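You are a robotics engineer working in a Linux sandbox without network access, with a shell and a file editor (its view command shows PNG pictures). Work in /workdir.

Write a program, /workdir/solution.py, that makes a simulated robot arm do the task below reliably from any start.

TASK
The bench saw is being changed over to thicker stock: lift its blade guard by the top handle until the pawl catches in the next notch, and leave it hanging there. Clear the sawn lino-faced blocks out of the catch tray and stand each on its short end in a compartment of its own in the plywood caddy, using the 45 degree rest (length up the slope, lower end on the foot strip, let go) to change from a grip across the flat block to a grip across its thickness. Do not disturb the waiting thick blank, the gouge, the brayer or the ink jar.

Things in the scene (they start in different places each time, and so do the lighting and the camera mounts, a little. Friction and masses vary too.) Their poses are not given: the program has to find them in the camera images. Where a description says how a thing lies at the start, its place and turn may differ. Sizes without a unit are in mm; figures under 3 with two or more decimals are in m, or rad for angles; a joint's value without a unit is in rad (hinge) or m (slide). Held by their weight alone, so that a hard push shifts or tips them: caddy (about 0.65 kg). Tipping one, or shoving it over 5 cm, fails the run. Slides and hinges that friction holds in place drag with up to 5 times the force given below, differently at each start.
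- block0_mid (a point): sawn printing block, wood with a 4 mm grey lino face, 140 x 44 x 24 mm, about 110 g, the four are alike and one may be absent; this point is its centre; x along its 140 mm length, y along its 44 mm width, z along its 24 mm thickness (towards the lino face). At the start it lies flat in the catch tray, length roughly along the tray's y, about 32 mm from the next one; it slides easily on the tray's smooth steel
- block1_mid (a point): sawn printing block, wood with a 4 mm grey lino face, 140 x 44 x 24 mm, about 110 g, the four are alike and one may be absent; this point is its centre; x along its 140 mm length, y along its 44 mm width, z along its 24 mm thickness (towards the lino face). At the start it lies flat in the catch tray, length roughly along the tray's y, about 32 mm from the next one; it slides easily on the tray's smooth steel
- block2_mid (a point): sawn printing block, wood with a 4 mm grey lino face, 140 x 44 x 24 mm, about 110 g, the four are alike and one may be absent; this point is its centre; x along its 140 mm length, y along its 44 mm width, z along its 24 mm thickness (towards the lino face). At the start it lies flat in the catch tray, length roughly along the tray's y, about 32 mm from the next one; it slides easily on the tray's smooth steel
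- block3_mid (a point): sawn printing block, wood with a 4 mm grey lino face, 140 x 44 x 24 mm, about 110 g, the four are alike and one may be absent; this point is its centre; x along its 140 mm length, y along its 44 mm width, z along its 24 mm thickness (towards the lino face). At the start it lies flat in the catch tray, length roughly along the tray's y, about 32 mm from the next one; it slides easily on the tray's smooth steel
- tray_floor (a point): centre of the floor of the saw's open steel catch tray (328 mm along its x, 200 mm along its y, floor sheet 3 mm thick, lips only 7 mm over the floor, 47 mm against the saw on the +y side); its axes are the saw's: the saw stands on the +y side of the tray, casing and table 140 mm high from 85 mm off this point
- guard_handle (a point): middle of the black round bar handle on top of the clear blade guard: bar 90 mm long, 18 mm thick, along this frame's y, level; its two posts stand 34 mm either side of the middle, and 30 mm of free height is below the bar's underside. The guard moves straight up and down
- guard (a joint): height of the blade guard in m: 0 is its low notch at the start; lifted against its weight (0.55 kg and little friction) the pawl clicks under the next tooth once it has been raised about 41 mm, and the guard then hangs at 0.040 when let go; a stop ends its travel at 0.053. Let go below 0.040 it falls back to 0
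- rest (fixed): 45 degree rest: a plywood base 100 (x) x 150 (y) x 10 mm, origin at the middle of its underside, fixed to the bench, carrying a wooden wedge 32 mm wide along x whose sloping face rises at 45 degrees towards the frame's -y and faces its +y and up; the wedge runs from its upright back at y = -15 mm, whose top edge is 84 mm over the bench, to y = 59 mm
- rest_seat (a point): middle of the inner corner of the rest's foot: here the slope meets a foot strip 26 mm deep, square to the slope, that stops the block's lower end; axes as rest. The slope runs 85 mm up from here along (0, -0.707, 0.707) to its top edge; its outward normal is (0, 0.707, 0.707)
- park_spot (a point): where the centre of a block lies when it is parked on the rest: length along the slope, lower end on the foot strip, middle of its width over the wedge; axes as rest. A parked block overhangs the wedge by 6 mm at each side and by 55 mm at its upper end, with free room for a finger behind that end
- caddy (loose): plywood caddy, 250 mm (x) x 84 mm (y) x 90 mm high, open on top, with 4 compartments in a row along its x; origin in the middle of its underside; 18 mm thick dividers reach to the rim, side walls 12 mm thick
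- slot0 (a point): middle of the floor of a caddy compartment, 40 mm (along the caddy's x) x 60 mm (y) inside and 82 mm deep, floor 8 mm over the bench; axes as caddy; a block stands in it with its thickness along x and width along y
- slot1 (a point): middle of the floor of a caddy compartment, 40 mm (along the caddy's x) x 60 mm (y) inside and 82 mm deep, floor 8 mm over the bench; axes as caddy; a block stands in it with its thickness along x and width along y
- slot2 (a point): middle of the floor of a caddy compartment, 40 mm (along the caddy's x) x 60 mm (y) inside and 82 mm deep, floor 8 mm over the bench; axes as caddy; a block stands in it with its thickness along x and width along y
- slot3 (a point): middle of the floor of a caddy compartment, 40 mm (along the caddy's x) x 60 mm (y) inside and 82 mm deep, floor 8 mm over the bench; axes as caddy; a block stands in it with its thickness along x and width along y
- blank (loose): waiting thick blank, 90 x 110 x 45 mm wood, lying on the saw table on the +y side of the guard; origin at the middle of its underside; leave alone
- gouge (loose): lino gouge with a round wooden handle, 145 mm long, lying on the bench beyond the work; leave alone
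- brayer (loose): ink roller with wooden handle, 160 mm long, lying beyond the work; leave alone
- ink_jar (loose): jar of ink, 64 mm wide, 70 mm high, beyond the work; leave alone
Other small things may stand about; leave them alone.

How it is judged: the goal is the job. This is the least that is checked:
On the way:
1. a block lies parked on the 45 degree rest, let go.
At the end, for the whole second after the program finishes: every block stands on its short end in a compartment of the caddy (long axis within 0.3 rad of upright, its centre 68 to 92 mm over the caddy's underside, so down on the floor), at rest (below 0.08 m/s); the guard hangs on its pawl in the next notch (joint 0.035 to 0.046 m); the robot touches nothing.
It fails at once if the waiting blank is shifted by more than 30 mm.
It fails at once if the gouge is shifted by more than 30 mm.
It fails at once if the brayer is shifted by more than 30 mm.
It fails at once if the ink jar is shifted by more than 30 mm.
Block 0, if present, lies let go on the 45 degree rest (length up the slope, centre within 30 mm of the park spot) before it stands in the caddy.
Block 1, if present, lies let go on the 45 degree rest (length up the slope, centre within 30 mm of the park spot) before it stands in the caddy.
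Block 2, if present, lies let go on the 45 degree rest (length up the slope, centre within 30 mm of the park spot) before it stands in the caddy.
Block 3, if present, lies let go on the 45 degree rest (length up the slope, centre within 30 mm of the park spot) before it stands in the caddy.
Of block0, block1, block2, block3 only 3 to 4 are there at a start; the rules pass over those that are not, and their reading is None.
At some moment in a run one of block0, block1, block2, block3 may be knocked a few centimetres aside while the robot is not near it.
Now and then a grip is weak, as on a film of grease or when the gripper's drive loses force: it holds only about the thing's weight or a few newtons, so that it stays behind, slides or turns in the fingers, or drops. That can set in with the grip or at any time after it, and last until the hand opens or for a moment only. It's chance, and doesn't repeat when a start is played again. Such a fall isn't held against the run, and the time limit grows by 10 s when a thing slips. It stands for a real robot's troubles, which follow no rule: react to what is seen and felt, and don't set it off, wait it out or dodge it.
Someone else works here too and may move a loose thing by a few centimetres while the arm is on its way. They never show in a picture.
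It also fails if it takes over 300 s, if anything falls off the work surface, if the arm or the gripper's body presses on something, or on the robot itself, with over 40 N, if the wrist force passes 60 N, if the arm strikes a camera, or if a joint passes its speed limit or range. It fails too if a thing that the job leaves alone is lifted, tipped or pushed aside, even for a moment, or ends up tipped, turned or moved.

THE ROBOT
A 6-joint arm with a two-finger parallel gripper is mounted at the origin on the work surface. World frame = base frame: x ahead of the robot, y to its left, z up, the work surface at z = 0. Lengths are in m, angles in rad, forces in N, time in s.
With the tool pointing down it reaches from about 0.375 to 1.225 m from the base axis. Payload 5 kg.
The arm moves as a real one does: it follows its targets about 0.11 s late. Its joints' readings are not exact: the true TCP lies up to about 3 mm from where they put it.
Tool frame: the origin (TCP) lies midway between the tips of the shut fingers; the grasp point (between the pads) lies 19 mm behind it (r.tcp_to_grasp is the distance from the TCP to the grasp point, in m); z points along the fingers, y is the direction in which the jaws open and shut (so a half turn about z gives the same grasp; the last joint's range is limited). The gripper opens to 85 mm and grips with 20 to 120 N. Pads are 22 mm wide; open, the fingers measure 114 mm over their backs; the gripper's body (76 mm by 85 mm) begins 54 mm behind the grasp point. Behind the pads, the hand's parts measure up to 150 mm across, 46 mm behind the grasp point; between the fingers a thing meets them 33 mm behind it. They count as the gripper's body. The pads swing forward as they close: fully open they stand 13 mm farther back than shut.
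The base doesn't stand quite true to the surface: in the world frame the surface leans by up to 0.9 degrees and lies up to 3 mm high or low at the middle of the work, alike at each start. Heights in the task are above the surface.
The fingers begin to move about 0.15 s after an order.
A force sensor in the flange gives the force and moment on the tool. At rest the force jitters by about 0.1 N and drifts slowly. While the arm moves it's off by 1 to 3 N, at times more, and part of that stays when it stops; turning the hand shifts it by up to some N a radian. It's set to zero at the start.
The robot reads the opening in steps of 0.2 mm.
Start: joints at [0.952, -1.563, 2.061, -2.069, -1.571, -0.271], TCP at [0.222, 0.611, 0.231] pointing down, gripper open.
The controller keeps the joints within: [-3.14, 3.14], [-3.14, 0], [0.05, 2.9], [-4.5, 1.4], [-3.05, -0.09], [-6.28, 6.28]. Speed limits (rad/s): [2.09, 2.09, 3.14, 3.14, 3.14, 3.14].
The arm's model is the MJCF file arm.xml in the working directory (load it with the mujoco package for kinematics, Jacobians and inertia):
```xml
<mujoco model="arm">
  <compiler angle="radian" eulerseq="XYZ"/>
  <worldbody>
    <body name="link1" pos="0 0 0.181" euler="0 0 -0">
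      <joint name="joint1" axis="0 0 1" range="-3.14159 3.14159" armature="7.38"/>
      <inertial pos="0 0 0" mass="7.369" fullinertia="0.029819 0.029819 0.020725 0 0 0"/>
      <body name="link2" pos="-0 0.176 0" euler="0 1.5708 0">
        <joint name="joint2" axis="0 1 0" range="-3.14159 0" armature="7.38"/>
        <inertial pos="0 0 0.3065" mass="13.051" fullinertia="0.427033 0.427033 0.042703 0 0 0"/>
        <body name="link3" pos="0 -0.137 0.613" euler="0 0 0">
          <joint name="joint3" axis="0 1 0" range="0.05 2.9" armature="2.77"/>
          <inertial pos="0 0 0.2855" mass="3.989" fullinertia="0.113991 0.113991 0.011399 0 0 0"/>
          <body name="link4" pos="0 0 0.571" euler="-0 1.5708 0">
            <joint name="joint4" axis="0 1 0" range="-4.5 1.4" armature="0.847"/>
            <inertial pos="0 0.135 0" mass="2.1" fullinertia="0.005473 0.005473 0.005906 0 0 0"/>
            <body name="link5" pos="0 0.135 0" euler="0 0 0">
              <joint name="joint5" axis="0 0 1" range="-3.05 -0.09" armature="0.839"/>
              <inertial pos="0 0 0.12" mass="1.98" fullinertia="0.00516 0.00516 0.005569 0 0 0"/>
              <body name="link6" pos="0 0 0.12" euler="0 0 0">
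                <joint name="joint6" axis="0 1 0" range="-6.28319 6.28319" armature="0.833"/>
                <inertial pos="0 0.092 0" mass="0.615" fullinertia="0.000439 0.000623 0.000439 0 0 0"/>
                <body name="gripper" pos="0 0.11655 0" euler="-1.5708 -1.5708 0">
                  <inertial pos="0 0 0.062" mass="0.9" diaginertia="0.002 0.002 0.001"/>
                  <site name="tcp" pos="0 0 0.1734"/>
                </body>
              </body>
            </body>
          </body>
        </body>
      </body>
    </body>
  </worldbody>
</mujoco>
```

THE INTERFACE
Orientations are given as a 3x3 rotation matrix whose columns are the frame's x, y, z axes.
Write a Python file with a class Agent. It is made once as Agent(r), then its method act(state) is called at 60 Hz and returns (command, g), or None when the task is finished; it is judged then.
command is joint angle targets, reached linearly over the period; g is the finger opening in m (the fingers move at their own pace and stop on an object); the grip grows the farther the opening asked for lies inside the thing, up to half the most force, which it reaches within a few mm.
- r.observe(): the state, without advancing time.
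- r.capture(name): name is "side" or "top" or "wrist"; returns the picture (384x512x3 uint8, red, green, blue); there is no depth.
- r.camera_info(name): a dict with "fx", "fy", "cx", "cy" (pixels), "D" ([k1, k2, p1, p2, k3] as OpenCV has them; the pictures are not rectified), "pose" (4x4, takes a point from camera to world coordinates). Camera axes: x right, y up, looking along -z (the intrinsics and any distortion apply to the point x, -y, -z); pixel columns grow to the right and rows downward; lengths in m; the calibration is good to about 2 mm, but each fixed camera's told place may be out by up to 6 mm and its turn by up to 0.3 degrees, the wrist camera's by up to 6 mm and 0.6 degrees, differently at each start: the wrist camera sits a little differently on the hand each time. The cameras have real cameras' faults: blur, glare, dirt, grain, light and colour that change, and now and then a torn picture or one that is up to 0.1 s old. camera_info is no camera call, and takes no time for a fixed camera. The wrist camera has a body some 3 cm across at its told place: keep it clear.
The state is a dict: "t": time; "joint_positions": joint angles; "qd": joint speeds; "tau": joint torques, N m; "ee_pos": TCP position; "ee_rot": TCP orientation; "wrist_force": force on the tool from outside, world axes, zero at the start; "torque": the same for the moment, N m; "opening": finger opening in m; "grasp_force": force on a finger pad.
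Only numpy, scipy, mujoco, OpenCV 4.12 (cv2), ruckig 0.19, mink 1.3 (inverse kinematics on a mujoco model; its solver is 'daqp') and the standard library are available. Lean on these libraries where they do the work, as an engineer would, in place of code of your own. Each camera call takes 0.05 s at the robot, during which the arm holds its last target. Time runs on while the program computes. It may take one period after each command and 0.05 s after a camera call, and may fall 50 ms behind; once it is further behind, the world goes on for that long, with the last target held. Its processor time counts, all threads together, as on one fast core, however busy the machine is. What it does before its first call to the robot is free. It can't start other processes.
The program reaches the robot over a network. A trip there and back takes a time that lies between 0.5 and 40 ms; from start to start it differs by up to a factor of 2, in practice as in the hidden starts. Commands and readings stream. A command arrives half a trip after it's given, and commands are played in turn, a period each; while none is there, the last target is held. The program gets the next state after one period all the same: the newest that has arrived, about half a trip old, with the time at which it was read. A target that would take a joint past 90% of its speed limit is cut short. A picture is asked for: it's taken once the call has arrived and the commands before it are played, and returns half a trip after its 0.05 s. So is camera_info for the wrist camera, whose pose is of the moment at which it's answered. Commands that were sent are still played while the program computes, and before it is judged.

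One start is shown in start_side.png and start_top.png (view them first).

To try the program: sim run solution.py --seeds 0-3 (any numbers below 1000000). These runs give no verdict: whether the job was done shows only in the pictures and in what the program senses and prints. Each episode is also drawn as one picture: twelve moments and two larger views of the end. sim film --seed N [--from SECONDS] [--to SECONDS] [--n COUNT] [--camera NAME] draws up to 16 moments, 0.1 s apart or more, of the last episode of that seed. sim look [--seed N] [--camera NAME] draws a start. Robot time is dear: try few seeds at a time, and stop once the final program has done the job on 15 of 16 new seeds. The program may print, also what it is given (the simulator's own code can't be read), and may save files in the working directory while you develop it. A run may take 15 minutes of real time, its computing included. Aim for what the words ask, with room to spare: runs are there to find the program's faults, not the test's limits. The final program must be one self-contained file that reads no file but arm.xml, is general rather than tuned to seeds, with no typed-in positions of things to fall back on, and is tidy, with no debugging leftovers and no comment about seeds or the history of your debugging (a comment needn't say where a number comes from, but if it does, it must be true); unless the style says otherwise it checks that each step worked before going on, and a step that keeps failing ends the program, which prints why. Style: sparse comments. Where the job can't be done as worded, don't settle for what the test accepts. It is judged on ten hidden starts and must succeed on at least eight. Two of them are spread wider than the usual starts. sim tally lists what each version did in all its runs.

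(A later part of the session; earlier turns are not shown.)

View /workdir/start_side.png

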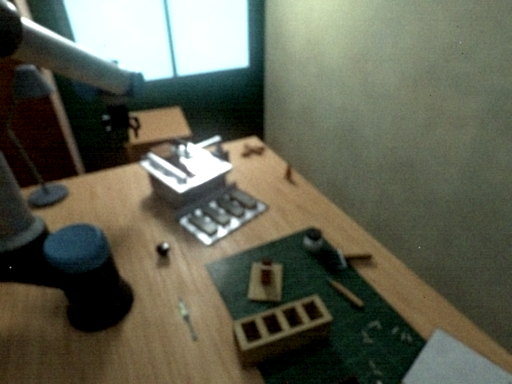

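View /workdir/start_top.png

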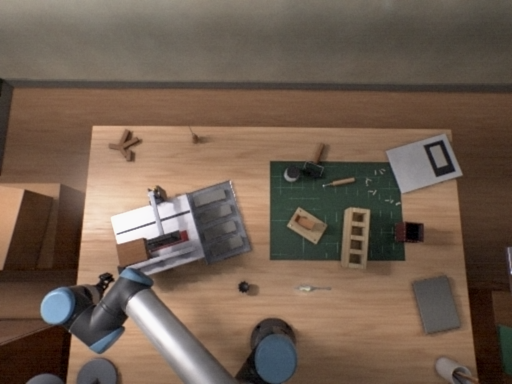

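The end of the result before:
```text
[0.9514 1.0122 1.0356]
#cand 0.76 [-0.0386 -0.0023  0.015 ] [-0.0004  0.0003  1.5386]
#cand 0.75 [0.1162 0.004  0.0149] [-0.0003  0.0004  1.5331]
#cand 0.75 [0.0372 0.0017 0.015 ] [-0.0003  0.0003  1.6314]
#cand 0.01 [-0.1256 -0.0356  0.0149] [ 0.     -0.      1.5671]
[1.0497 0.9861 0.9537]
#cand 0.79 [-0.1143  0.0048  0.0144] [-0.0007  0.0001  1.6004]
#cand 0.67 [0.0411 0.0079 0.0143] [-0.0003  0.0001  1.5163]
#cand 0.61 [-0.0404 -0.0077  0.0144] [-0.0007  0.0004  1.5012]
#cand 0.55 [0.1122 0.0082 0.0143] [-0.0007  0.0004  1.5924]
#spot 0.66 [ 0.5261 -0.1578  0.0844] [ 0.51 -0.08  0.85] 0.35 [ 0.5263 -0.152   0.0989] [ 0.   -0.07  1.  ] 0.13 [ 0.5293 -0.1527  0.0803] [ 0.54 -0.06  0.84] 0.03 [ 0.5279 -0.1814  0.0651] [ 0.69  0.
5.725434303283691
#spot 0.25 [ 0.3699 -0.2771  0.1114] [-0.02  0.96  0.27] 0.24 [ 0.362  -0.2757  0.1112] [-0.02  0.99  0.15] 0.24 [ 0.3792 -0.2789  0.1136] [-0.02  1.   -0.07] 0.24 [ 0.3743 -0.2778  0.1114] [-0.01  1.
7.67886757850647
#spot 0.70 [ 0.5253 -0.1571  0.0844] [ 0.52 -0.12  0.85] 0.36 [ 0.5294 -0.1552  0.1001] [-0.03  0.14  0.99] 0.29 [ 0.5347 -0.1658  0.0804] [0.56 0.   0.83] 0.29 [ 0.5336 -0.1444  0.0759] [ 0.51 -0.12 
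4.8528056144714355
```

```bash
cd /workdir; rm data/r_221155894.pkl data/caps.pkl; sim run dev/dbg.py --seeds 5-8 | cut -c1-200 | grep -v "cand 0.[0-2]\|#regrip\|#in hand 0.[6-9]"
```

```text
seed 5: ran (91.77 s, 15.28 s of it while the program computed)
  peaks (forces smoothed over 0.04 s; joint_speed as a share of its limit): {'wrist_N': 15.04, 'joint_speed': 0.76}; upsets: ['block3 knocked at 61.9 s']
  printed:
    data/r_221526_7d02.pkl
      tear? 2 3.067
     13.8 s  [7] #calib [-0.0018  0.005  -0.0002] [ 0.0019  0.0009 -0.0053] [0.87, 0.82, 0.77]
     18.6 s  [9] #cand 0.83 [0.1148 0.0043 0.0154] [-0.0002  0.0002 -1.5635]
     18.6 s  [9] #cand 0.81 [0.0412 0.0087 0.0153] [-0.0004  0.0006  1.5566]
     18.6 s  [9] #cand 0.76 [-0.0346  0.004   0.0152] [-0.0001  0.0003  1.5573]
     18.6 s  [9] #pick gap 0.0069 cost 0.00
     20.6 s  [10] #hover 0.82 [-0.0003 -0.0008 -0.0001] [-0.0001 -0.0004 -0.0016]
     31.3 s  [11] #seated False False [ 0.0015 -0.     -0.0004]
     34.8 s  [13] #parked 0.80 [0.0013 0.0001 0.0008] [ 0.001   0.0082 -0.0046]
       FORCED DROP 39.8 [ 0.5346 -0.1557  0.1531]
     41.2 s  [14] recovering: it slipped out of the fingers
     47.7 s  [17] #caddy 0.71 [-0.0008 -0.     -0.0001] [ 0.      0.     -0.0007]
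     47.7 s  [17] #spot 0.35 [ 0.6262 -0.1652  0.0419] [0.48 0.03 0.88] 0.33 [ 0.6189 -0.1722  0.0482] [0.55 0.02 0.83] 0.32 [ 0.6283 -0.1617  0.0481] [0.55 0.14 0.82] 0.32 [ 0.6248 -0.1595  0.046 ] [
     54.4 s  [20] #caddy 0.79 [ 0.0009  0.0002 -0.0001] [-0.     -0.      0.0005]
     54.4 s  [20] #spot 0.41 [ 0.3142 -0.45    0.0144] [-0.   -0.06  1.  ] 0.40 [ 0.3139 -0.4501  0.0133] [-0.   -0.05  1.  ] 0.39 [ 0.3139 -0.4501  0.013 ] [ 0.02 -0.12  0.99] 0.38 [ 0.3138 -0.4501  
     54.4 s  [20] #pick gap 0.0080 cost 0.00
     57.5 s  [21] #hover 0.37 [0.0196 0.0378 0.0026] [ 0.      0.0001 -0.0004]
     57.5 s  [21] recovering: the block is not where it was
     62.6 s  [24] #caddy 0.82 [ 0.0004 -0.0006  0.0001] [-0.      0.      0.0006]
     62.6 s  [24] #spot 0.22 [ 0.4061 -0.3459  0.075 ] [ 0.98  0.05 -0.19] 0.22 [ 0.4041 -0.3429  0.0762] [1.   0.01 0.01] 0.19 [ 0.4044 -0.3455  0.0778] [ 1.   -0.   -0.01] 0.19 [ 0.4042 -0.3436  0.0
     69.0 s  [27] #spot 0.36 [ 0.174 -0.781  0.033] [0.1  0.99 0.08] 0.36 [ 0.1619 -0.7835  0.0338] [0.1  0.99 0.08] 0.36 [ 0.1863 -0.7786  0.0316] [0.1  0.99 0.08] 0.35 [ 0.1749 -0.7806  0.0312] [0.1
     76.1 s  [30] #caddy 0.80 [-0.001   0.0001  0.    ] [-0.      0.     -0.0005]
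     76.1 s  [30] #spot 0.35 [ 0.3123 -0.2002  0.0117] [-0.    0.05  1.  ] 0.30 [ 0.3119 -0.2001  0.0085] [0.01 0.01 1.  ] 0.28 [ 0.3118 -0.1871  0.0082] [0.01 0.01 1.  ] 0.23 [ 0.3115 -0.1995  0.0075
     83.3 s  [33] #caddy 0.79 [ 0.0007  0.0005 -0.    ] [ 0.      0.     -0.0005]
     83.3 s  [33] #spot 0.25 [ 0.4013 -0.3432  0.0756] [ 0.98 -0.    0.19] 0.24 [ 0.4052 -0.3403  0.0767] [1. 0. 0.] 0.24 [ 0.4029 -0.3392  0.0763] [ 1.   -0.07 -0.  ] 0.21 [ 0.4021 -0.3463  0.0761] [
     89.1 s  [36] #caddy 0.77 [ 0.0007 -0.0011  0.0003] [-0.      0.      0.0038]
     89.1 s  [36] #spot 0.21 [ 0.2998 -0.4452  0.0092] [-0.01 -0.05  1.  ] 0.21 [ 0.2997 -0.4329  0.0094] [-0.01 -0.04  1.  ] 0.19 [ 0.301  -0.4328  0.0101] [ 0.02 -0.03  1.  ] 0.19 [ 0.2978 -0.4328  
     89.1 s  [36] giving up: a block went astray and was not found
    bench [ 0.0019 -0.0009  1.     -0.0024] z@.6 -0.0013166612982655355
seed 6: ran (171.32 s, 14.91 s of it while the program computed)
  peaks (forces smoothed over 0.04 s; joint_speed as a share of its limit): {'wrist_N': 18.34, 'joint_speed': 0.76}; upsets: ['block0 knocked at 41.8 s']
  printed:
    data/r_221526_dbc3.pkl
     13.9 s  [7] #calib [-0.0022 -0.0005  0.005 ] [0.0059 0.0028 0.003 ] [0.87, 0.83, 0.82]
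     18.6 s  [9] #cand 0.77 [-0.1143  0.0048  0.0144] [-0.0007  0.0001  1.6008]
     18.6 s  [9] #cand 0.65 [-0.0401 -0.0076  0.0143] [-0.0005  0.0002  1.5028]
     18.6 s  [9] #cand 0.65 [0.0412 0.0079 0.0143] [-0.0003  0.0001  1.5147]
     18.6 s  [9] #cand 0.58 [0.112  0.0083 0.0142] [-0.0006  0.0001  1.5809]
     18.6 s  [9] #pick gap 0.0065 cost 0.00
     20.6 s  [10] #hover 0.80 [-0.0009 -0.0002 -0.    ] [ 0.      0.0004 -0.0086]
     31.4 s  [11] #seated False False [ 0.0011 -0.     -0.0004]
     34.9 s  [13] #parked 0.78 [0.0013 0.0006 0.0008] [-0.0005  0.0041 -0.0112]
       FORCED DROP 40.8 [ 0.3981 -0.3207  0.274 ]
     41.4 s  [14] recovering: it slipped out of the fingers
     47.8 s  [17] #caddy 0.79 [-0.0009  0.0022  0.0004] [-0.      0.     -0.0323]
     47.8 s  [17] #spot 0.53 [ 0.3577 -0.3691  0.0761] [ 1.   -0.03  0.  ] 0.52 [ 0.3572 -0.3699  0.0758] [ 1.   -0.02  0.  ] 0.52 [ 0.357  -0.3708  0.076 ] [ 1. -0. -0.] 0.51 [ 0.3565 -0.3721  0.0758
     47.8 s  [17] a block stands in compartment 0
     53.2 s  [19] #cand 0.62 [0.0411 0.0079 0.0142] [-0.0003  0.0001  1.5154]
     53.2 s  [19] #cand 0.61 [0.1121 0.0083 0.0143] [-0.0007  0.0004  1.5936]
     53.2 s  [19] #cand 0.49 [-0.0398 -0.0076  0.0142] [-0.0004  0.0003  1.5101]
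     53.2 s  [19] #pick gap 0.0080 cost 0.00
     55.0 s  [20] #hover 0.79 [-0.0006  0.0012 -0.    ] [-0.0001  0.0004  0.0035]
     59.0 s  the grip is weak, taking hold again
     66.8 s  [21] #seated False False [ 0.0013 -0.     -0.0008]
     70.3 s  [23] #parked 0.79 [0.0013 0.0005 0.0008] [-0.001   0.0047 -0.0119]
       FORCED DROP 76.1 [ 0.5095 -0.2783  0.264 ]
     77.0 s  [24] recovering: it slipped out of the fingers
     83.3 s  [27] #caddy 0.83 [0.     0.0005 0.    ] [-0.     -0.     -0.0001]
     83.3 s  [27] #spot 0.79 [ 0.5754 -0.2524  0.0107] [-0.01 -0.02  1.  ] 0.79 [ 0.5754 -0.2525  0.0112] [-0.   -0.02  1.  ] 0.52 [ 0.5731 -0.2574  0.0128] [ 0.07 -0.01  1.  ] 0.48 [ 0.5649 -0.2763  
     83.3 s  [27] #pick gap 0.0080 cost 0.00
     86.2 s  [28] #hover 0.84 [ 0.0003  0.001  -0.0001] [ 0.0001  0.0003 -0.0014]
       FORCED DROP 91.9 [ 0.5299 -0.1642  0.1381]
     92.6 s  [29] recovering: it slipped out of the fingers
     98.2 s  [32] #spot 0.67 [ 0.4002 -0.0887  0.0111] [-0.01  0.04  1.  ] 0.66 [ 0.4008 -0.0885  0.0112] [0.   0.04 1.  ] 0.65 [ 0.401  -0.0886  0.0117] [0.01 0.04 1.  ] 0.56 [ 0.3955 -0.0913  0.012 
     98.2 s  [32] #pick gap 0.0080 cost 0.00
    101.8 s  [33] #hover 0.75 [ 0.0004  0.0004 -0.    ] [-0.0002 -0.0003 -0.0064]
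       FORCED DROP 108.0 [ 0.5064 -0.145   0.1377]
    108.5 s  [34] #in hand 0.24 0.37 [ 0.0082  0.     -0.012 ] [-0.     -0.0941 -0.    ]
    108.9 s  [34] recovering: it slipped out of the fingers
    114.4 s  [37] #spot 0.62 [ 0.5218 -0.153   0.0843] [ 0.51 -0.03  0.86] 0.62 [ 0.5219 -0.1529  0.0844] [ 0.52 -0.04  0.85] 0.62 [ 0.5219 -0.1529  0.0843] [ 0.52 -0.03  0.85] 0.62 [ 0.5219 -0.1529  
    114.4 s  [37] #pick gap 0.0080 cost 0.00
    117.1 s  [38] #hover 0.66 [ 0.0004 -0.0005 -0.0001] [-0.     -0.0006  0.0005]
    127.3 s  [39] #seated False False [0.0006 0.     0.0006]
    130.8 s  [41] #parked 0.69 [ 0.0003 -0.0004  0.001 ] [0.002  0.002  0.0027]
       FORCED DROP 135.7 [ 0.5076 -0.1563  0.1513]
    137.5 s  [42] recovering: it slipped out of the fingers
    144.0 s  [45] #spot 0.64 [ 0.5208 -0.1519  0.084 ] [ 0.53 -0.04  0.84] 0.64 [ 0.5208 -0.1518  0.0839] [ 0.54 -0.04  0.84] 0.64 [ 0.5209 -0.1519  0.0842] [ 0.53 -0.04  0.84] 0.64 [ 0.521 -0.152  0.
    144.0 s  [45] #pick gap 0.0080 cost 0.00
    147.4 s  [46] #hover 0.62 [ 0.0011 -0.0006 -0.    ] [ 0.0001  0.0002 -0.0037]
       FORCED DROP 152.9 [ 0.5184 -0.1448  0.1233]
    153.2 s  [47] #in hand 0.26 0.38 [-0.0028 -0.     -0.0094] [ 0.     -0.0261 -0.    ]
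    153.8 s  [47] recovering: it slipped out of the fingers
    159.2 s  [50] #spot 0.68 [ 0.5231 -0.1564  0.084 ] [ 0.59 -0.08  0.81] 0.07 [ 0.5213 -0.1615  0.0799] [ 0.49 -0.1   0.87] 0.00 [ 0.5357 -0.1698  0.0441] [ 0.37  0.93 -0.05] 0.00 [ 0.5021 -0.1926  
    159.2 s  [50] #pick gap 0.0080 cost 0.00
    162.1 s  [51] #hover 0.66 [ 0.0006 -0.0007 -0.0001] [-0.0001 -0.0006  0.0019]
       FORCED DROP 167.3 [ 0.5202 -0.1525  0.1397]
    168.0 s  [52] recovering: it slipped out of the fingers
seed 7: ran (171.32 s, 27.95 s of it while the program computed)
  peaks (forces smoothed over 0.04 s; joint_speed as a share of its limit): {'wrist_N': 13.31, 'joint_speed': 0.76}; upsets: ['block2 knocked at 33.3 s']
  printed:
    data/r_221526_70a6.pkl
     13.8 s  [7] #calib [0.0019 0.0002 0.0021] [ 0.0072 -0.0017  0.0014] [0.88, 0.84, 0.83]
     18.4 s  [9] #cand 0.76 [-0.0385 -0.0023  0.015 ] [-0.0004  0.0004  1.5375]
     18.4 s  [9] #cand 0.75 [0.1162 0.004  0.0149] [-0.0003  0.0004  1.5333]
     18.4 s  [9] #cand 0.75 [0.0372 0.0017 0.015 ] [-0.0003  0.0003  1.6312]
     18.4 s  [9] #pick gap 0.0080 cost 0.00
     20.3 s  [10] #hover 0.75 [-0.0004 -0.0002 -0.    ] [-0.0001  0.0001  0.0025]
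     31.2 s  [11] #seated False False [ 0.0011 -0.0002 -0.0014]
     34.7 s  [13] #parked 0.82 [0.0007 0.0006 0.0006] [ 0.0026  0.0057 -0.0023]
       FORCED DROP 40.6 [ 0.3877 -0.2395  0.2734]
     41.4 s  [14] recovering: it slipped out of the fingers
     48.1 s  [17] #caddy 0.79 [-0.0001 -0.0002  0.0001] [-0.      0.     -0.0003]
     48.1 s  [17] #spot 0.38 [ 0.3099 -0.3915  0.0114] [0.06 0.03 1.  ] 0.33 [ 0.3062 -0.3918  0.0137] [ 0.07 -0.06  1.  ] 0.31 [ 0.3125 -0.3923  0.0121] [0.05 0.02 1.  ] 0.30 [ 0.3061 -0.4043  0.0145
     54.7 s  [20] #caddy 0.84 [ 0.0003 -0.0002  0.0001] [ 0.    -0.     0.001]
     54.7 s  [20] #spot 0.49 [ 0.1809 -0.635   0.0104] [-0.   -0.02  1.  ] 0.42 [ 0.1811 -0.6355  0.0098] [ 0.   -0.08  1.  ] 0.42 [ 0.1811 -0.6357  0.0096] [ 0.  -0.1  1. ] 0.42 [ 0.1811 -0.6356  0.0
     54.7 s  [20] #pick gap 0.0080 cost 0.00
     58.3 s  [21] #hover 0.51 [-0.0004 -0.0002 -0.    ] [-0.0001  0.     -0.0061]
     62.2 s  [21] recovering: the fingers closed to 32 mm, not 44 mm
     67.4 s  [24] #caddy 0.52 [-0.      0.0038  0.    ] [0.     0.     0.0037]
     67.4 s  [24] #spot 0.42 [ 0.14   -0.7871  0.0461] [ 0.33  0.94 -0.01] 0.38 [ 0.139  -0.7863  0.0481] [ 0.34  0.94 -0.  ] 0.38 [ 0.1396 -0.7868  0.0468] [ 0.34  0.94 -0.01] 0.38 [ 0.1421 -0.7885  
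     67.4 s  [24] #pick gap 0.0077 cost 0.15
     70.7 s  [25] #hover 0.40 [ 0.0005 -0.0001 -0.    ] [-0.0001 -0.0006  0.0033]
     74.6 s  [25] recovering: the fingers closed to 12 mm, not 24 mm
     79.8 s  [28] #spot 0.38 [ 0.0844 -0.8322  0.0684] [ 0.81 -0.08  0.59] 0.38 [ 0.0799 -0.8325  0.064 ] [ 0.83 -0.09  0.55] 0.38 [ 0.0788 -0.8316  0.0633] [ 0.82 -0.08  0.56] 0.38 [ 0.0799 -0.8325  
     86.4 s  [31] #spot 0.45 [ 0.1452 -0.8283  0.0122] [ 0.03 -0.01  1.  ] 0.45 [ 0.145  -0.8281  0.0133] [0.02 0.1  1.  ] 0.44 [ 0.1454 -0.828   0.0117] [0.05 0.07 1.  ] 0.43 [ 0.1447 -0.8275  0.0107
     86.4 s  [31] #pick gap 0.0080 cost 0.00
     90.4 s  [32] #hover 0.34 [-0.0242  0.0099  0.0008] [-0.     -0.0001  0.0119]
     90.4 s  [32] recovering: the block is not where it was
     95.6 s  [35] #spot 0.40 [ 0.2059 -0.7845  0.0127] [ 0.02 -0.06  1.  ] 0.40 [ 0.2059 -0.7844  0.0125] [ 0.   -0.06  1.  ] 0.40 [ 0.2059 -0.7845  0.0127] [ 0.   -0.07  1.  ] 0.40 [ 0.2059 -0.7845  
     95.6 s  [35] #pick gap 0.0080 cost 0.00
     99.1 s  [36] #hover 0.46 [-0.0003  0.0002 -0.    ] [-0.0004 -0.      0.0068]
    103.0 s  [36] recovering: the fingers closed to 32 mm, not 44 mm
    108.1 s  [39] #spot 0.39 [ 0.0888 -0.8314  0.0672] [ 0.91 -0.08  0.42] 0.39 [ 0.0889 -0.8318  0.0674] [ 0.91 -0.08  0.42] 0.39 [ 0.0889 -0.8315  0.0673] [ 0.91 -0.07  0.42] 0.39 [ 0.0893 -0.8325  
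    114.3 s  [42] #spot 0.37 [ 0.2011 -1.0486  0.0372] [0.4  0.03 0.92] 0.33 [ 0.201  -1.0485  0.0374] [0.4  0.04 0.91] 0.32 [ 0.1984 -1.0488  0.0445] [0.39 0.04 0.92] 0.30 [ 0.2117 -1.0487  0.0421] [
    120.0 s  [45] #caddy 0.69 [ 0.0005 -0.0032 -0.    ] [-0.     0.     0.009]
    120.0 s  [45] #spot 0.32 [ 0.1809 -0.6353  0.0101] [ 0.02 -0.05  1.  ] 0.32 [ 0.1808 -0.6354  0.0101] [ 0.02 -0.06  1.  ] 0.31 [ 0.1807 -0.6354  0.0102] [ 0.01 -0.06  1.  ] 0.31 [ 0.1806 -0.6355  
    126.8 s  [48] #spot 0.49 [ 0.2415 -0.6807  0.0148] [ 0.09 -0.04  0.99] 0.48 [ 0.2422 -0.6805  0.015 ] [ 0.1  -0.02  0.99] 0.47 [ 0.2423 -0.6808  0.0154] [ 0.09 -0.02  1.  ] 0.44 [ 0.2401 -0.6813  
    126.8 s  [48] #pick gap 0.0080 cost 0.00
    130.5 s  [49] #hover 0.38 [-0.0017  0.0041  0.0004] [ 0.0039 -0.0013  0.0599]
    134.5 s  [49] recovering: the fingers closed to 32 mm, not 44 mm
    139.4 s  [52] #spot 0.35 [ 0.1858 -0.8168  0.0565] [ 0.69 -0.15  0.71] 0.35 [ 0.186  -0.8168  0.0566] [ 0.69 -0.13  0.71] 0.30 [ 0.1853 -0.8154  0.0564] [ 0.67 -0.04  0.74] 0.30 [ 0.186  -0.8157  
    145.3 s  [55] #spot 0.47 [ 0.1347 -0.7572  0.0104] [-0.01 -0.15  0.99] 0.46 [ 0.1354 -0.759   0.0131] [0.   0.07 1.  ] 0.45 [ 0.135  -0.7568  0.0134] [-0.   -0.08  1.  ] 0.44 [ 0.1336 -0.7541  0.0
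    145.3 s  [55] #pick gap 0.0080 cost 0.75
    148.3 s  [56] #hover 0.44 [-0.0001  0.0034 -0.    ] [-0.     -0.0001 -0.0085]
    152.1 s  [56] recovering: the fingers closed to 32 mm, not 44 mm
    157.4 s  [59] #spot 0.42 [ 0.1293 -0.8372  0.0286] [ 0.06  1.   -0.01] 0.42 [ 0.1292 -0.837   0.0288] [ 0.06  1.   -0.01] 0.40 [ 0.1288 -0.837   0.0309] [ 0.07  1.   -0.01] 0.38 [ 0.1299 -0.8372  
    157.4 s  [59] #pick gap 0.0077 cost 0.00
    161.2 s  [60] #hover 0.01 [-0. -0.  0.] [ 0.     -0.      0.0001]
    161.2 s  [60] recovering: the block is not where it was
    166.4 s  [63] #spot 0.40 [ 0.2053 -0.7844  0.0119] [ 0.01 -0.05  1.  ] 0.40 [ 0.2052 -0.7845  0.0121] [ 0.01 -0.05  1.  ] 0.40 [ 0.2055 -0.7845  0.0123] [ 0.03 -0.05  1.  ] 0.40 [ 0.2054 -0.7848  
    166.4 s  [63] #pick gap 0.0080 cost 0.00
    169.6 s  [64] #hover 0.47 [ 0.      0.0001 -0.    ] [-0.0003  0.     -0.0001]
seed 8: ran (171.32 s, 13.26 s of it while the program computed)
  peaks (forces smoothed over 0.04 s; joint_speed as a share of its limit): {'wrist_N': 17.43, 'joint_speed': 0.76}; upsets: ['block2 knocked at 17.2 s']
  printed:
    data/r_221526_6f2b.pkl
     13.9 s  [7] #calib [ 0.0022 -0.0012  0.0017] [ 0.0041 -0.0032 -0.0069] [0.87, 0.84, 0.81]
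     18.7 s  [9] #cand 0.76 [-0.1142  0.0004  0.0151] [-0.0006 -0.0001 -1.6121]
     18.7 s  [9] #cand 0.62 [-0.0375 -0.0036  0.0151] [-0.0003 -0.0004 -1.6056]
     23.2 s  [12] #spot 0.38 [0.5767 0.1441 0.014 ] [-0.03  0.01  1.  ] 0.38 [0.5768 0.143  0.0171] [-0.01  0.02  1.  ] 0.36 [0.5762 0.146  0.0144] [0.09 0.02 1.  ] 0.34 [0.5772 0.1371 0.0146] [-0.01 
     30.1 s  [15] #spot 0.14 [0.6045 0.0352 0.015 ] [ 0.03 -0.03  1.  ] 0.13 [0.605  0.0355 0.0151] [ 0.04 -0.02  1.  ] 0.13 [0.6039 0.0353 0.0167] [0.05 0.   1.  ] 0.08 [0.6154 0.0354 0.0149] [ 0.04 
     36.4 s  [18] #spot 0.16 [0.6757 0.271  0.0695] [1.   0.01 0.05] 0.15 [0.6699 0.2706 0.0694] [1.   0.01 0.01] 0.14 [0.6701 0.2655 0.0694] [1.   0.   0.01] 0.14 [0.67   0.2693 0.0692] [1.   0.07 0.
     41.9 s  [21] #spot 0.66 [0.5775 0.1433 0.0158] [0.05 0.05 1.  ] 0.65 [0.5759 0.1465 0.0118] [ 0.01 -0.01  1.  ] 0.48 [0.5771 0.1344 0.0124] [-0.02 -0.02  1.  ] 0.21 [0.6391 0.0467 0.0145] [0.1  0
     41.9 s  [21] #pick gap 0.0080 cost 0.00
      tear? 22 3.423
     44.6 s  [22] #hover 0.74 [-0.0047  0.0011  0.0003] [-0.0001 -0.0001 -0.0004]
     51.0 s  [23] #in hand 0.52 0.63 [ 0.0067 -0.     -0.0057] [-0.      0.0802 -0.    ]
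     55.6 s  [23] #seated False False [ 0.002   0.0002 -0.0058]
     59.0 s  [25] #parked 0.78 [0.0005 0.0013 0.0004] [ 0.0048  0.004  -0.0034]
     65.6 s  [26] #caddy 0.80 [-0.0001 -0.0004  0.0002] [ 0.      0.     -0.0001]
     72.4 s  [26] #floor 0.0023
     73.6 s  [27] #stored 0.63 [-0.      0.0005  0.0002]
     73.6 s  [27] a block stands in compartment 0
     77.7 s  [29] #cand 0.77 [-0.1142  0.0004  0.0151] [-0.0006 -0.0002 -1.6134]
     77.7 s  [29] #cand 0.70 [-0.0375 -0.0035  0.0151] [-0.0003 -0.0004 -1.6045]
     77.7 s  [29] #pick gap 0.0080 cost 0.00
     79.6 s  [30] #hover 0.82 [ 0.0003 -0.0002 -0.    ] [ 0.0002 -0.0005 -0.0045]
     90.4 s  [31] #seated False False [ 0.0011 -0.0001 -0.0013]
     94.0 s  [33] #parked 0.78 [0.001  0.001  0.0005] [ 0.0045  0.0162 -0.0045]
    100.7 s  [34] #caddy 0.78 [-0.      0.0001  0.0001] [-0.      0.      0.0022]
    107.4 s  [34] #floor 0.0029
    108.6 s  [35] #stored 0.67 [-0.      0.0009  0.0002]
    108.6 s  [35] a block stands in compartment 1
    112.7 s  [37] #cand 0.72 [-0.0375 -0.0035  0.0151] [-0.0002 -0.0003 -1.6028]
    112.7 s  [37] #pick gap 0.0080 cost 0.00
    114.4 s  [38] #hover 0.76 [ 0.0006 -0.0011 -0.    ] [-0.     -0.0005 -0.005 ]
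       FORCED DROP 120.0 [ 0.4935 -0.035   0.1356]
    120.8 s  [39] recovering: it slipped out of the fingers
    126.5 s  [42] #spot 0.72 [ 0.6018 -0.0612  0.0108] [-0.01  0.02  1.  ] 0.67 [ 0.6012 -0.0602  0.0136] [0.06 0.04 1.  ] 0.46 [ 0.6028 -0.0478  0.0137] [0.07 0.04 1.  ] 0.43 [ 0.6029 -0.0527  0.0107
    126.5 s  [42] #pick gap 0.0080 cost 0.00
    129.1 s  [43] #hover 0.84 [ 0.0009  0.001  -0.0001] [-0.0004  0.0002 -0.0003]
       FORCED DROP 133.8 [ 0.6014 -0.0566  0.053 ]
    135.4 s  [44] recovering: it slipped out of the fingers
    141.0 s  [47] #spot 0.74 [ 0.6105 -0.0608  0.0105] [-0.01 -0.03  1.  ] 0.74 [ 0.6104 -0.061   0.0105] [-0.01 -0.03  1.  ] 0.74 [ 0.6104 -0.0608  0.011 ] [ 0.01 -0.02  1.  ] 0.74 [ 0.6104 -0.0611  
    141.0 s  [47] #pick gap 0.0080 cost 0.00
    143.8 s  [48] #hover 0.85 [ 0.0009  0.0003 -0.    ] [-0.0003  0.0004  0.0006]
    154.5 s  [49] #seated False False [ 0.0013 -0.0001 -0.0007]
    158.1 s  [51] #parked 0.79 [0.0008 0.0006 0.0005] [ 0.004   0.0111 -0.0018]
    164.9 s  [52] #caddy 0.79 [-0.0002  0.0004  0.0001] [ 0.     -0.     -0.0007]
seed 5 drawn, picture: /workdir/pics/film_18_5.png
seed 6 drawn, picture: /workdir/pics/film_18_6.png
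seed 7 drawn, picture: /workdir/pics/film_18_7.png
seed 8 drawn, picture: /workdir/pics/film_18_8.png
4 run
```

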